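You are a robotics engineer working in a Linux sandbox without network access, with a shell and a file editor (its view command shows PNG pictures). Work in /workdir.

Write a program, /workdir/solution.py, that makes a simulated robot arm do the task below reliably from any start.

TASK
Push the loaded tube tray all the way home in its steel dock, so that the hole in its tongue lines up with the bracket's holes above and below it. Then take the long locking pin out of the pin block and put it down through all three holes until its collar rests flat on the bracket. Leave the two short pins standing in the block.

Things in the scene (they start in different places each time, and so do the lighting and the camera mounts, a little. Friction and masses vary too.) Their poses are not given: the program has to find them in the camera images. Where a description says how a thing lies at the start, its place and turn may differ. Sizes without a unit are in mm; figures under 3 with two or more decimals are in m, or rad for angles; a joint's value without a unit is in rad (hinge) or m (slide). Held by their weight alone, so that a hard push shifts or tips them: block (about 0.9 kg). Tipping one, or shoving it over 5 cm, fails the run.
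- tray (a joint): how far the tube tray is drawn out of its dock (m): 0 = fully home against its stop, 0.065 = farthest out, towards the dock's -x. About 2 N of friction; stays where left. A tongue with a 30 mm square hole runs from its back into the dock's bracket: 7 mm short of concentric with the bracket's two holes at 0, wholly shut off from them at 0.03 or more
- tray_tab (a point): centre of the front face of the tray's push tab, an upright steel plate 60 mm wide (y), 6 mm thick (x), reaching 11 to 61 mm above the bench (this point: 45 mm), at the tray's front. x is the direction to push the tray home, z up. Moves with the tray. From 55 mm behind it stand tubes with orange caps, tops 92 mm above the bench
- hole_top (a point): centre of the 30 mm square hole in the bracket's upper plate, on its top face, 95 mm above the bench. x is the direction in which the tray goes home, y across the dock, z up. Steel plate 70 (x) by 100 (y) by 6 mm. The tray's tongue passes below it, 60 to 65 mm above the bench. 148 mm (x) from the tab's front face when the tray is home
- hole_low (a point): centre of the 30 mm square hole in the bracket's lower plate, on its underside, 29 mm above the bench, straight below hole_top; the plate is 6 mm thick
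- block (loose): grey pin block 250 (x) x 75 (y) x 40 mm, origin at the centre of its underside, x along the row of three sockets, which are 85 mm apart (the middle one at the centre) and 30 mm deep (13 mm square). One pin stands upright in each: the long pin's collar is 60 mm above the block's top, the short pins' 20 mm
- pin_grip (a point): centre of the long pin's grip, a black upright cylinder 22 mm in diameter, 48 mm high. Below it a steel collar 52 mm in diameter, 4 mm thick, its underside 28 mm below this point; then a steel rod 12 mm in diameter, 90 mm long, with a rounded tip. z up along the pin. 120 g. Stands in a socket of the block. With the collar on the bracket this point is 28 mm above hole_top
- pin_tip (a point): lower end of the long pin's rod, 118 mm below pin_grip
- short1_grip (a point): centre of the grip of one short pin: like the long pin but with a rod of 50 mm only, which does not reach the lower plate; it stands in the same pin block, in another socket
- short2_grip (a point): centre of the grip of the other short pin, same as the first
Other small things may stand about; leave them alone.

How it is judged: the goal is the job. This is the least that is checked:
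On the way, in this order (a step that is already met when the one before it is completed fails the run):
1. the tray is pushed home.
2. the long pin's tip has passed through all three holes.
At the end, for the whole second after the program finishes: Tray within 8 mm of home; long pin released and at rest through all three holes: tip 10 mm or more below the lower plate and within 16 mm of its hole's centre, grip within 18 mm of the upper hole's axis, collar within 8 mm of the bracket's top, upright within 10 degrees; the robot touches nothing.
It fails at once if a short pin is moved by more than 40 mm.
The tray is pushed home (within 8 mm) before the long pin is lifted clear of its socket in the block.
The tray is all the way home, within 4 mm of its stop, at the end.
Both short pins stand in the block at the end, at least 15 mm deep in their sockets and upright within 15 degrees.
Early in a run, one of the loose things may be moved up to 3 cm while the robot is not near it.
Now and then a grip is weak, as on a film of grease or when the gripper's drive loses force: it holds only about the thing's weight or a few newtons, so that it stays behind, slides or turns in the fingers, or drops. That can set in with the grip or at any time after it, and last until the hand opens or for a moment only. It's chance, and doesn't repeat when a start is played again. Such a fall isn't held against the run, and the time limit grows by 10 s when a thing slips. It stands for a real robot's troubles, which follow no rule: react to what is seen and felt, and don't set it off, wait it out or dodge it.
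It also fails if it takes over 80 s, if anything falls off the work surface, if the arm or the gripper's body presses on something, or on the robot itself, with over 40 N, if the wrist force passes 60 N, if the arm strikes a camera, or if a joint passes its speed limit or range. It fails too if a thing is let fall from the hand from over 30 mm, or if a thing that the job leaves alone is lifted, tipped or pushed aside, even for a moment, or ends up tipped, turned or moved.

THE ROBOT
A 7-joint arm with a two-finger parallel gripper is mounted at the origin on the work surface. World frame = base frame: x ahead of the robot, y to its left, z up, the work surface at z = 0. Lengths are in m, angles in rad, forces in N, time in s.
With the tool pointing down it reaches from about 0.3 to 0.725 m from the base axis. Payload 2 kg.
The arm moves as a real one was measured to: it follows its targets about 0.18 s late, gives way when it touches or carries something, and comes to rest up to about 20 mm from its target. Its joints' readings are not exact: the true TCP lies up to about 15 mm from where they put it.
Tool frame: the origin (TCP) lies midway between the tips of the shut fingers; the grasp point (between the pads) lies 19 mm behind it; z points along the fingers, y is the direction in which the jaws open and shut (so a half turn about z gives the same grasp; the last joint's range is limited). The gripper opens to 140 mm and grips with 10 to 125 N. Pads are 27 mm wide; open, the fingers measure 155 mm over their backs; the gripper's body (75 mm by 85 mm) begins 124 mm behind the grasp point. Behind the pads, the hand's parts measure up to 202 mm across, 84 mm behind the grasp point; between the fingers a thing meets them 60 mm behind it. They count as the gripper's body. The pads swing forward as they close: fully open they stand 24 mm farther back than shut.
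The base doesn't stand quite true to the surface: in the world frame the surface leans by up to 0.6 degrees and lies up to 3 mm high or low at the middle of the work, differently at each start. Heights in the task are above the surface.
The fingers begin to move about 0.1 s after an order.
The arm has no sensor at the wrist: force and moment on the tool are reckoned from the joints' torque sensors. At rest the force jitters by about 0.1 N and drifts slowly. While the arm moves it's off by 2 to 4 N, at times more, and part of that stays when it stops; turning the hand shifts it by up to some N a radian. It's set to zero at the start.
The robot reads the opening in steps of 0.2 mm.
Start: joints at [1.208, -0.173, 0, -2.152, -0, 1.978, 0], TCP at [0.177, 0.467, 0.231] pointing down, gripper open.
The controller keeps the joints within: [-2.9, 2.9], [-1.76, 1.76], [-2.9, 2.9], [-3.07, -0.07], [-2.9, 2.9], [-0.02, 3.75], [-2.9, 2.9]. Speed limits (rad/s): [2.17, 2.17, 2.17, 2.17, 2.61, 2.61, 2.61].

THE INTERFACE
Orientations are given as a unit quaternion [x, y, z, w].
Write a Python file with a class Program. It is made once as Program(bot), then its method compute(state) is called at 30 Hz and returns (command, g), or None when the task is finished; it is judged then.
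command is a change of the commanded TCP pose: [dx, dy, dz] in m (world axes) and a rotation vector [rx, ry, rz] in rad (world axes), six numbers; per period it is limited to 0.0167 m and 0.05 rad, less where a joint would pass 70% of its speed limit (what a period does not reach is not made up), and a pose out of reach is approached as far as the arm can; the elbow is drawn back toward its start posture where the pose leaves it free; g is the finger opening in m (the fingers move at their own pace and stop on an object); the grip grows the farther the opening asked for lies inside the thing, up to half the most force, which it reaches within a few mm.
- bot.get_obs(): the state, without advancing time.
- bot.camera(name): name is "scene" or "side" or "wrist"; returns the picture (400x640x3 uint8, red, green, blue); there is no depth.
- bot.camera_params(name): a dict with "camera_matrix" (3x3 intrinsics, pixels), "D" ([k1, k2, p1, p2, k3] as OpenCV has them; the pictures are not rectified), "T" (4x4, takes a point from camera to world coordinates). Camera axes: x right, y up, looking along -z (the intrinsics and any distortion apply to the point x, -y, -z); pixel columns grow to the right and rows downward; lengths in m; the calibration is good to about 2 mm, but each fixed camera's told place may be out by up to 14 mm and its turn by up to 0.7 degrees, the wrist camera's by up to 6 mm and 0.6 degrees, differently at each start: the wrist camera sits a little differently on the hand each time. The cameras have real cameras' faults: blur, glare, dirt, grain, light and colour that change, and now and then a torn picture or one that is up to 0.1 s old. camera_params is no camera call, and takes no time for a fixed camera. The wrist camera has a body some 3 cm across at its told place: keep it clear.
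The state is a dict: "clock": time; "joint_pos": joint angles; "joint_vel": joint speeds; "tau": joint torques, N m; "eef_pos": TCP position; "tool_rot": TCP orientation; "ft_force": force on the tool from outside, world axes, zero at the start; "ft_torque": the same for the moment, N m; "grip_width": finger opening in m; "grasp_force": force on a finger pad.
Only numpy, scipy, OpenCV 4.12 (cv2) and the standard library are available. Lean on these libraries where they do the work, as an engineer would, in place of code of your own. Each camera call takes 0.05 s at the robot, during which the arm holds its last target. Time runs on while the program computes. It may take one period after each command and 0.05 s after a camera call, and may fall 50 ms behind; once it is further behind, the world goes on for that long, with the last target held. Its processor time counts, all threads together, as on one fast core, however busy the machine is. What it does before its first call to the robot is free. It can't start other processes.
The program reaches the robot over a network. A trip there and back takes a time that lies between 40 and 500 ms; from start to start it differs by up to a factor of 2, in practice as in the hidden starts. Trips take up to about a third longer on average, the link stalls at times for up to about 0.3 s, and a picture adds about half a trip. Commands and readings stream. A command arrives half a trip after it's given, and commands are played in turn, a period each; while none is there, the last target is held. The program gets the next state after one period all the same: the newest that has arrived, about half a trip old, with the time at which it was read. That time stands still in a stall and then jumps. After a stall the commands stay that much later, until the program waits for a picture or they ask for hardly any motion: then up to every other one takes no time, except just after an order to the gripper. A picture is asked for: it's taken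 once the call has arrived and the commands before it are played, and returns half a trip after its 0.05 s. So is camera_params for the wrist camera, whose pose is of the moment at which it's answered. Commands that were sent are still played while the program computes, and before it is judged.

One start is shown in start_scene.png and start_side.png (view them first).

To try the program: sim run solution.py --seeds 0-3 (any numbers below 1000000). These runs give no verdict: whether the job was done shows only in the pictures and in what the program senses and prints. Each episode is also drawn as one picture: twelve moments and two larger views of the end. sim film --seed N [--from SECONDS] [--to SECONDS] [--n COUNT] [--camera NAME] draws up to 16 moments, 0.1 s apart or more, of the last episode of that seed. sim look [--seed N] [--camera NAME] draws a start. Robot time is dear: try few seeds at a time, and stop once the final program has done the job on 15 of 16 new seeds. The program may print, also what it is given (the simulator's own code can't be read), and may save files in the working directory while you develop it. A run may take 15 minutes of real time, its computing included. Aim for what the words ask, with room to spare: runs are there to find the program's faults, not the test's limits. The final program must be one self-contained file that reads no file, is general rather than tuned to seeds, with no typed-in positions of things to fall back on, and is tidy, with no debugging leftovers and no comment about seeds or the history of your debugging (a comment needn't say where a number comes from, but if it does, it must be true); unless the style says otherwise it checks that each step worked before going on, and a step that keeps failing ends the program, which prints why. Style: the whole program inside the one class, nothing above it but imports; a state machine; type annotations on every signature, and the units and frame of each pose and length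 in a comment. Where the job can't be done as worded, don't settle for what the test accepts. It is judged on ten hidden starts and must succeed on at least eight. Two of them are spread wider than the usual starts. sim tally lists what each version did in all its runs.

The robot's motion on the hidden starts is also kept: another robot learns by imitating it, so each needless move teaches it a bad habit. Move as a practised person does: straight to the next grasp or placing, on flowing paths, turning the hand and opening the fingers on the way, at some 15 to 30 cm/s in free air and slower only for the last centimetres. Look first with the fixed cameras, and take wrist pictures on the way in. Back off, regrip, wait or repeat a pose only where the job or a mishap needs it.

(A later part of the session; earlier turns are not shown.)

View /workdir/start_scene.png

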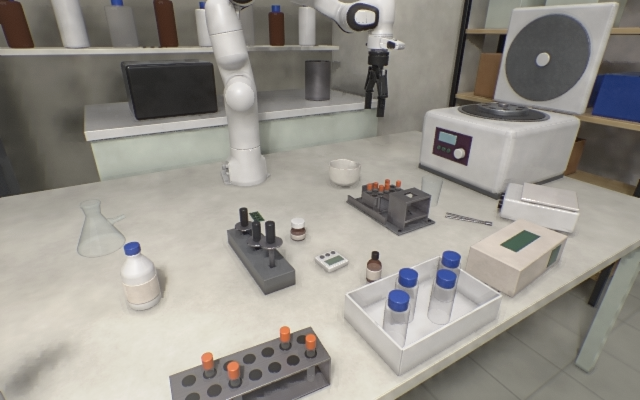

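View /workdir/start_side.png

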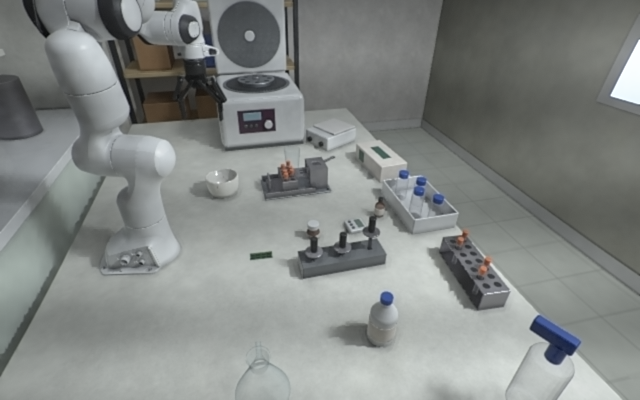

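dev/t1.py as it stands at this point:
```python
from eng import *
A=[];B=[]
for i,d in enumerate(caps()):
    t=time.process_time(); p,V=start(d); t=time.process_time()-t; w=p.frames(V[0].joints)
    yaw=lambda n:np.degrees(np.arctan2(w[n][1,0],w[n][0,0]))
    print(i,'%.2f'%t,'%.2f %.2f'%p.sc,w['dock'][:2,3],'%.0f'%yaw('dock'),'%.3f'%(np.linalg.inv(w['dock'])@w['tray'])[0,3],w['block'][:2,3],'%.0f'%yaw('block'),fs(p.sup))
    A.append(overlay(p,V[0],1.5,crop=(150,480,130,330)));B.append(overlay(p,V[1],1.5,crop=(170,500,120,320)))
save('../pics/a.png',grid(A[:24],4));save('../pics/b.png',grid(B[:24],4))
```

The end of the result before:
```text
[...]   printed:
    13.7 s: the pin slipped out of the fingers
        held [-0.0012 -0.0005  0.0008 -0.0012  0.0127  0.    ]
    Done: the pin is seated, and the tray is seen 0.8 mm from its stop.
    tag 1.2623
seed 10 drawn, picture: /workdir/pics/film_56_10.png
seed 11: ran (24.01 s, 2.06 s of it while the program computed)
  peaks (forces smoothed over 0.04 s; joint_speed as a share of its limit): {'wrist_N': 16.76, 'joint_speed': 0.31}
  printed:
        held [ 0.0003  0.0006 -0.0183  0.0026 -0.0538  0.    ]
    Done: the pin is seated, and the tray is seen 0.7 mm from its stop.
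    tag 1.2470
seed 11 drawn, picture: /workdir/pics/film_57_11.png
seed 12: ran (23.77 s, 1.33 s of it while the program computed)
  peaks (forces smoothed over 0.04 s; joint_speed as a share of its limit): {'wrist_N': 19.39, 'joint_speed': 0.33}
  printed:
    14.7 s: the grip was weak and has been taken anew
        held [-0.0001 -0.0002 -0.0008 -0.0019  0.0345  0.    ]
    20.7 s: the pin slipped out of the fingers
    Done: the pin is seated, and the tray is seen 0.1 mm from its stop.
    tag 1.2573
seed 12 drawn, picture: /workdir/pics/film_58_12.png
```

```bash
cd /workdir; python3 -c "
import cv2,numpy as np
cv2.imwrite('pics/a.png',np.vstack([cv2.imread('pics/'+f)[675:] for f in('film_56_10.png','film_57_11.png','film_58_12.png')]))"; wc solution.py; sed -n 1,330p solution.py
```

```bash
cd /workdir; sed -n 330,700p solution.py
```

```bash
cd /workdir; sed -n '700,$p' solution.py
```

View /workdir/pics/a.png

```text
 1033  7236 59751 solution.py
import itertools
from collections import Counter, deque
from dataclasses import dataclass, replace
from typing import Any, Callable, Generator, Iterable, Optional, Sequence

import cv2
import numpy as np
from scipy.spatial.transform import Rotation


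class Program:
    """Pushes the tube tray home, then locks it with the long pin.

    Dock, tray, block, pin and hand are modelled as boxes and cylinders. Their edges are fitted to
    the pictures by one Kalman filter that also learns the errors of the cameras and of the joints'
    readings, so the hand is placed relative to the things as they are seen. A state machine does
    the job; each state is a generator that yields commands and returns the next state.

    Units are m, rad, s and N unless a comment says mm or px. A pose is a 4x4 matrix, in the world
    frame unless its comment names another.
    """

    Steps = Generator[np.ndarray, None, Any]  # yields one command per period
    State = Callable[[], Steps]

    @dataclass
    class Shape:
        """The solids of a rigid body and samples of their edges, in the body's frame (m)."""
        to_solid: np.ndarray  # (S, 4, 4) body frame to each solid's frame
        half: np.ndarray      # (S, 3) half sizes
        black: np.ndarray     # (S,) solid is black, so only its outline shows
        point: np.ndarray     # (N, 3) edge samples
        along: np.ndarray     # (N, 3) piece of edge that each sample stands for
        faces: np.ndarray     # (N, 2, 3) normals of the two faces that meet there
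        smooth: np.ndarray    # (N,) on a round side, so seen only as an outline
        owner: np.ndarray     # (N,) index of the solid

    @dataclass
    class View:
        """One picture and the robot's readings when it was taken."""
        camera: str
        image: np.ndarray     # RGB
        slope: np.ndarray     # (h, w, 2) brightness gradient, in units of the weakest clear edge
        texture: np.ndarray   # (h, w, 4) edge direction (doubled angle) and polarity
        joints: np.ndarray    # rad
        opening: float        # m

    @dataclass
    class Edges:
        """The edge samples of a body that a view should show."""
        pixel: np.ndarray     # (N, 2) px
        normal: np.ndarray    # (N, 2) unit normal in the picture, outward on an outline
        weight: np.ndarray    # (N,)
        black: np.ndarray     # (N,) known to be darker inside
        wrench: np.ndarray    # (N, 6) px along the normal per world twist of the body

    # ------------------------------------------------------------------ models

    # Arm: modified Denavit-Hartenberg rows (a in m, d in m, alpha in quarter turns).
    LINKS = ((0, .333, 0), (0, 0, -1), (0, .316, 1), (.0825, 0, 1), (-.0825, .384, -1), (0, 0, 1), (.088, 0, 1))
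    TOOL_LENGTH = .3509  # m from the last joint's frame to the TCP

    # Boxes are (x0, x1, y0, y1, z0, z1) in mm; one wholly at y > 0 has a mirror twin at y < 0.
    # Dock frame: origin on the bench below hole_top, x the way the tray goes home, z up.
    DOCK = ((-213, 45, -75, 75, 0, 6),                                                  # base
            (-211, -20, 66.5, 72, 6, 26),                                               # rails
            (-35, 35, 44.5, 50, 6, 89),                                                 # bracket's walls
            (-35, -15, -50, 50, 89, 95), (15, 35, -50, 50, 89, 95), (-15, 15, 15, 50, 89, 95),  # upper plate
            (-35, -15, -44.5, 44.5, 29, 35), (15, 35, -44.5, 44.5, 29, 35), (-15, 15, 15, 44.5, 29, 35))
    # Tray frame: the dock frame when the tray is home.
    TRAY = ((-148, -142, -30, 30, 11, 61),                                              # tab
            (-148, -42.5, -62.5, 62.5, 7, 11),                                          # floor
            (-99, -42.5, -62.5, 62.5, 11, 65),                                          # tube rack
            (-42.5, -22, -35, 35, 60, 65), (8, 30, -35, 35, 60, 65), (-22, 8, 15, 35, 60, 65))  # tongue
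    TUBES = (-99, -42.5, -62.5, 62.5, 65, 92)  # room that the tubes may take
    TAB_X = -.148          # m, tab's front face in the tray frame
    CAPS = (-.072, 0, .085)  # m, middle of the orange caps in the tray frame
    # The pin's grip when seated (m, dock frame): between the bracket's and the tongue's holes.
    SEAT = (-.005, 0, .123)
    # Block frame: origin at the centre of its underside, x along the sockets.
    BLOCK = (-125, 125, -37.5, 37.5, 0, 40)
    SOCKETS = (0, -85, 85)  # mm along the block's x
    LONG_GRIP, SHORT_GRIP = 128, 88  # mm, grip centres above the bench
    # Pin frame: origin at the grip's centre, z along the pin away from its tip.
    # On the bench it rests on its collar and either end: (origin's height in m, lean from upright in degrees).
    RESTS = ((.0175, 107), (.0315, 77))

    @staticmethod
    def pose(position: Sequence[float] = (0, 0, 0), turn: Sequence[float] = (0, 0, 0)) -> np.ndarray:
        """Pose from a position (m) and a rotation vector (rad)."""
        out = np.eye(4)
        out[:3, :3] = cv2.Rodrigues(np.array(turn, float))[0]
        out[:3, 3] = position
        return out

    @staticmethod
    def carry(pose: np.ndarray, points: Any) -> np.ndarray:
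        """Points (m) given in a frame, expressed in the frame that its pose is given in."""
        return np.asarray(points) @ pose[:3, :3].T + pose[:3, 3]

    def boxes(self, rows: Iterable[Sequence[float]], black: bool = False) -> list[tuple]:
        """Solids (pose in the body frame, half sizes in m, round, black) from rows in mm."""
        solids = []
        for row in rows:
            span = np.reshape(row, (3, 2)) / 1000
            for side in (1, -1) if span[1, 0] > 0 else (1,):
                solids.append((self.pose(span.mean(1) * (1, side, 1)), np.ptp(span, axis=1) / 2, False, black))
        return solids

    def cylinder(self, x: float, radius: float, z0: float, z1: float, black: bool) -> tuple:
        """A solid whose axis is parallel to the body's z (mm, body frame)."""
        return (self.pose((x / 1000, 0, (z0 + z1) / 2000)), np.array([radius, radius, (z1 - z0) / 2]) / 1000,
                True, black)

    def pin_solids(self, x: float, z: float, rod: float) -> list[tuple]:
        """Grip, collar and rod of an upright pin with its grip's centre at x, z (mm, body frame)."""
        return [self.cylinder(x, 11, z - 24, z + 24, True), self.cylinder(x, 26, z - 28, z - 24, False),
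                self.cylinder(x, 6, z - 28 - rod, z - 28, False)]

    def block_shape(self, long_socket: float) -> Shape:
        """The block with the short pins, given the long pin's socket (mm along the block's x)."""
        pins = [self.pin_solids(x, self.SHORT_GRIP, 20) for x in self.SOCKETS if x != long_socket]
        return self.shape(self.boxes([self.BLOCK]) + pins[0] + pins[1])

    def hand_shape(self, opening: float) -> Shape:
        """The gripper as it looks at an opening (m). Figures are mm in the tool frame, pairs are (y, z)."""
        gap = 500 * opening
        swing = np.arcsin((gap - 8.2) / 100)  # rad, of the 100 mm inner link
        back = 100 * (np.cos(swing) - 1)
        pivot = np.array([14.7, -169])
        knuckle = pivot + 100 * np.array([np.sin(swing), np.cos(swing)])
        elbow = np.array([29, -178.5]) + 32 * np.array([np.sin(swing + .82), np.cos(swing + .82)])
        flange, body = self.cylinder(0, 43.5, -288, -248.5, False), self.cylinder(0, 35.5, -248.5, -196, True)
        palm, pad = (-11, 11, -35, 35, -196, -143), (-12, 12, gap + .01, gap + 7.2, back - 68, back)
        solids = [flange, body, *self.boxes([palm, pad], True)]
        bars = ((pivot, knuckle, 10.5, 5), (elbow, knuckle + (17, -5.5), 11.75, 5.2))
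        for (a, b, width, thick), side in itertools.product(bars, (1, -1)):
            (y, z), (dy, dz) = (a + b) / 2000, b - a
            solids.append((self.pose((0, side * y, z), (-side * np.arctan2(dy, dz), 0, 0)),
                           np.array([width, thick, np.hypot(dy, dz) / 2 + 4]) / 1000, False, True))
        return self.shape(solids)

    def shape(self, solids: list[tuple]) -> Shape:
        """Samples the solids' edges about every 8 mm, leaving out seams between flush solids."""
        parts = []
        for index, (pose, half, is_round, _) in enumerate(solids):
            sides = 20 if is_round else 4
            angle = 2 * np.pi * np.arange(sides) / sides
            out = np.c_[np.cos(angle), np.sin(angle), np.zeros(sides)]
            out_next, up = np.roll(out, -1, 0), np.tile([0., 0, 1], (sides, 1))
            corner = (out + out_next) * half * (.51 if is_round else 1)
            before, rise = np.roll(corner, 1, 0), up * half
            start = np.vstack([corner - rise, before + rise, before - rise])
            span = np.vstack([2 * rise, corner - before, corner - before])
            faces = np.stack([np.vstack([out, out, out]), np.vstack([out_next, up, -up])], 1)
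            count = np.ceil(np.linalg.norm(span, axis=1) / .008).astype(int)
            edge = np.repeat(np.arange(len(count)), count)
            along = (span / count[:, None])[edge]
            place = np.arange(len(edge)) - (np.cumsum(count) - count)[edge] + .5
            turn = pose[:3, :3].T
            parts.append((self.carry(pose, start[edge] + along * place[:, None]), along @ turn, faces[edge] @ turn,
                          (edge < sides) & is_round, np.full(len(edge), index)))
        point, along, faces, smooth, owner = (np.concatenate(column) for column in zip(*parts))
        to_solid = np.linalg.inv([solid[0] for solid in solids])
        half = np.array([solid[1] * ((.88, .88, 1) if solid[2] else 1) for solid in solids])

        def filled(a: int, b: int) -> np.ndarray:
            """Whether another solid lies just outside (1) or inside (-1) each sample's two faces."""
            probe = point + 3e-4 * (a * faces[:, 0] + b * faces[:, 1])
            local = to_solid[:, :3, :3] @ probe.T + to_solid[:, :3, 3:]
            inside = (np.abs(local) < half[..., None]).all(1)
            inside[owner, np.arange(len(owner))] = False
            return inside.any(0)

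        first, second = filled(1, -1), filled(-1, 1)
        keep = ((first | second) == filled(1, 1)) & ~(first & second)
        return self.Shape(to_solid, half, np.array([solid[3] for solid in solids]),
                          point[keep], along[keep], faces[keep], smooth[keep], owner[keep])

    # ------------------------------------------------------------------ tree of uncertain frames

    JOINTS = tuple(f"joint{i}" for i in range(7))
    FRAMES = ("scene", "side", "bench", "dock", "tray", "block", *JOINTS, "hand", "wrist", "pin")  # parents first

    def slot(self, name: str) -> slice:
        """Where a frame's six errors (shift in m, turn in rad, own axes) sit in the filter's state."""
        start = 6 * self.FRAMES.index(name)
        return slice(start, start + 6)

    def place(self, name: str, parent: Optional[str], pose: np.ndarray, sigma: Sequence[float]) -> None:
        """Sets a frame's pose in its parent's frame and its uncertainty, forgetting the old ones."""
        slot = self.slot(name)
        self.parent[name], self.anchor[name] = parent, pose
        self.error[slot] = self.spread[slot] = self.spread[:, slot] = 0
        self.loosen(name, sigma)

    def loosen(self, name: str, sigma: Sequence[float]) -> None:
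        """Allows that a frame has moved by about sigma (m and rad, own axes)."""
        self.spread[self.slot(name), self.slot(name)] += np.diag(np.square(sigma))

    def frames(self, joints: np.ndarray) -> dict[str, np.ndarray]:
        """Best estimate of every frame's pose, given the joints' readings (rad)."""
        angle = dict(zip(self.JOINTS, joints))
        world = {None: np.eye(4)}
        for name, error in zip(self.FRAMES, self.error.reshape(-1, 6)):
            own = self.pose(error[:3], error[3:] + (0, 0, angle.get(name, 0)))
            world[name] = world[self.parent[name]] @ self.anchor[name] @ own
        return world

    def twists(self, world: dict[str, np.ndarray], name: Optional[str]) -> np.ndarray:
        """World twist (m, rad) of a frame per unit of each of the filter's states."""
        out = np.zeros((6, len(self.error)))
        while name is not None:
            turn, (x, y, z) = world[name][:3, :3], world[name][:3, 3]
            block = out[:, self.slot(name)]
            block[:3, :3] = block[3:, 3:] = turn
            block[:3, 3:] = np.array([[0, -z, y], [z, 0, -x], [-y, x, 0]]) @ turn
            name = self.parent[name]
        return out

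    def build_frames(self) -> None:
        """Starts the filter from the told calibration; the things are placed once they are found."""
        self.parent = dict.fromkeys(self.FRAMES)
        self.anchor = dict.fromkeys(self.FRAMES, np.eye(4))
        self.error = np.zeros(6 * len(self.FRAMES))
        self.spread = np.zeros((len(self.error),) * 2)
        self.lens = {name: self.bot.camera_params(name) for name in ("scene", "side", "wrist")}
        flip = np.diag([1., -1, -1, 1])  # told camera axes to OpenCV's
        for name in ("scene", "side"):
            self.place(name, None, self.lens[name]["T"] @ flip, [.007] * 3 + [.006] * 3)
        for name, parent, (a, d, alpha) in zip(self.JOINTS, (None, *self.JOINTS), self.LINKS):
            link = self.pose((a, 0, 0), (alpha * np.pi / 2, 0, 0)) @ self.pose((0, 0, d))
            self.place(name, parent, link, (0, 0, 0, 0, 0, .006))
        self.place("hand", self.JOINTS[-1], self.pose((0, 0, self.TOOL_LENGTH)), [0] * 6)
        hand = self.frames(self.state["joint_pos"])["hand"]
        self.place("wrist", "hand", np.linalg.inv(hand) @ self.lens["wrist"]["T"] @ flip, [.003] * 3 + [.005] * 3)
        # The bench frame lies on the work surface, in the middle of the arm's reach.
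        self.place("bench", None, self.pose((.5, 0, 0)), (0, 0, .002, .005, .005, 0))

    # ------------------------------------------------------------------ edges in pictures

    def snap(self, camera: str) -> View:
        """Takes a picture and prepares its edge maps."""
        image = self.bot.camera(camera)
        self.state = self.bot.get_obs()
        grey = image.astype(np.float32).mean(2)
        grey = np.sqrt(cv2.GaussianBlur(grey, (0, 0), .7) / (np.percentile(grey[::4, ::4], 80) + 1) + .1)
        slope = np.dstack([cv2.Scharr(grey, -1, 1, 0), cv2.Scharr(grey, -1, 0, 1)]) / 32
        slope /= .008 + 3 * np.median(np.abs(slope[::4, ::4]))
        gx, gy = cv2.split(slope)
        size = cv2.sqrt(gx * gx + gy * gy + 2)
        gx, gy = gx / size, gy / size
        return self.View(camera, image, slope, cv2.merge([gx * gx - gy * gy, 2 * gx * gy, gx, gy]),
                         self.state["joint_pos"], self.state["grip_width"])

    def project(self, camera: str, world: dict[str, np.ndarray], points: np.ndarray) -> tuple[np.ndarray, np.ndarray]:
        """Pixels of world points (m), and how they change with the points (px per m)."""
        back, lens = np.linalg.inv(world[camera]), self.lens[camera]
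        pixel, rate = cv2.projectPoints(self.carry(back, points).reshape(-1, 3), np.zeros(3), np.zeros(3),
                                        lens["camera_matrix"], lens["D"])
        return pixel.reshape(-1, 2), rate[:, 3:6].reshape(-1, 2, 3) @ back[:3, :3]

    def edges(self, view: View, world: dict[str, np.ndarray], name: str, shapes: dict[str, Shape]) -> Optional[Edges]:
        """The edges of one of the shapes that the others leave in sight, or None if there are none."""
        shape, turn, eye = shapes[name], world[name][:3, :3].T, world[view.camera][:3, 3]
        point, faces = self.carry(world[name], shape.point), shape.faces @ turn
        facing = (np.einsum("nij,nj->ni", faces, eye - point) > 0).sum(1)
        black = shape.black[shape.owner]
        local = self.carry(np.linalg.inv(world[view.camera]), point)
        pick = np.flatnonzero(((facing == 1) | (facing == 2) & ~shape.smooth & ~black)
                              & (local[:, 2] > .17) & (np.abs(local[:, 0]) < 1.3 * local[:, 2]))
        if not len(pick):
            return None
        point, along, black, outward = point[pick], shape.along[pick] @ turn, black[pick], faces[pick].sum(1)
        across = np.cross(along, point - eye)
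        across *= (np.sign((across * outward).sum(1)) / (np.linalg.norm(across, axis=1) + 1e-12))[:, None]
        # A black outline shows only where nothing black lies just beside it, in front or behind.
        probe = point + np.where(black[:, None], .005 * local[pick, 2:] * across, 5e-4 * outward)
        clear = np.ones(len(pick), bool)
        for other, body in shapes.items():
            to_solid = (body.to_solid @ np.linalg.inv(world[other])).astype(np.float32)
            origin = (to_solid[:, :3, :3] @ eye + to_solid[:, :3, 3])[..., None].astype(np.float32)
            ray = to_solid[:, :3, :3] @ (probe - eye).T.astype(np.float32) + np.float32(1e-9)
            middle, reach = -origin / ray, np.abs(body.half[..., None].astype(np.float32) / ray)
            enter, leave = (middle - reach).max(1), (middle + reach).min(1)
            hit = (enter < leave) & (enter > 0) & ((enter < 1) | body.black[:, None] & black)
            if other == name:
                hit[shape.owner[pick], np.arange(len(pick))] = False
            clear &= ~hit.any(0)
        pixel, rate = self.project(view.camera, world, point)
        clear &= ((pixel > 6) & (pixel < np.array(view.image.shape[1::-1]) - 7)).all(1)
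        if clear.sum() < 4:
            return None
        point, rate = point[clear], rate[clear]
        tangent = np.einsum("nij,nj->ni", rate, along[clear])
        length = np.linalg.norm(tangent, axis=1) + 1e-9
        normal = tangent[:, ::-1] * (1, -1) / length[:, None]
        gain = np.einsum("ni,nij->nj", normal, rate)
        sign = np.sign((gain * across[clear]).sum(1))[:, None]
        return self.Edges(pixel[clear], normal * sign, np.minimum(length, 4), black[clear],
                          np.c_[gain, np.cross(point, gain)] * sign)

    def match(self, view: View, groups: Sequence[Optional[Edges]], radius: int, blur: float) -> np.ndarray:
        """How well the edges fit (0 to 1) for each shift of up to radius px, blurred by blur px."""
        groups = [group for group in groups if group]
        if not groups:
            return np.zeros((2 * radius + 1,) * 2, np.float32)
        pixel = np.rint(np.vstack([group.pixel for group in groups])).astype(int)
        nx, ny = np.vstack([group.normal for group in groups]).T
        weight = np.concatenate([group.weight for group in groups])
        black = np.concatenate([group.black for group in groups])
        marks = np.c_[nx * nx - ny * ny, 2 * nx * ny, black * nx, black * ny] * (weight / weight.sum())[:, None]
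        low, size = pixel.min(0) - 4, np.ptp(pixel, axis=0) + 9
        template = np.zeros((size[1], size[0], 4), np.float32)
        np.add.at(template, tuple((pixel - low).T[::-1]), marks / (1 + black[:, None]))
        template = cv2.GaussianBlur(template, (0, 0), blur)
        window = cv2.warpAffine(view.texture, np.c_[np.eye(2), radius - low], tuple(size + 2 * radius),
                                flags=cv2.INTER_NEAREST)
        return cv2.matchTemplate(window, template, cv2.TM_CCORR)

    def capture(self, views: Sequence[View], names: Sequence[str], shapes: dict[str, Shape]) -> np.ndarray:
        """A rough state of the filter, from sliding each body in turn to its best plausible fit."""
        change, spread = np.zeros_like(self.error), self.spread
        worlds = [self.frames(view.joints) for view in views]
        for name, (view, world) in itertools.product(names, zip(views, worlds)):
            edges = self.edges(view, world, name, shapes)
            if not edges:
                continue
            rows = edges.wrench @ (self.twists(world, name) - self.twists(world, view.camera))
            drift = np.linalg.lstsq(edges.normal, rows, rcond=.05)[0]  # px per unit of state
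```

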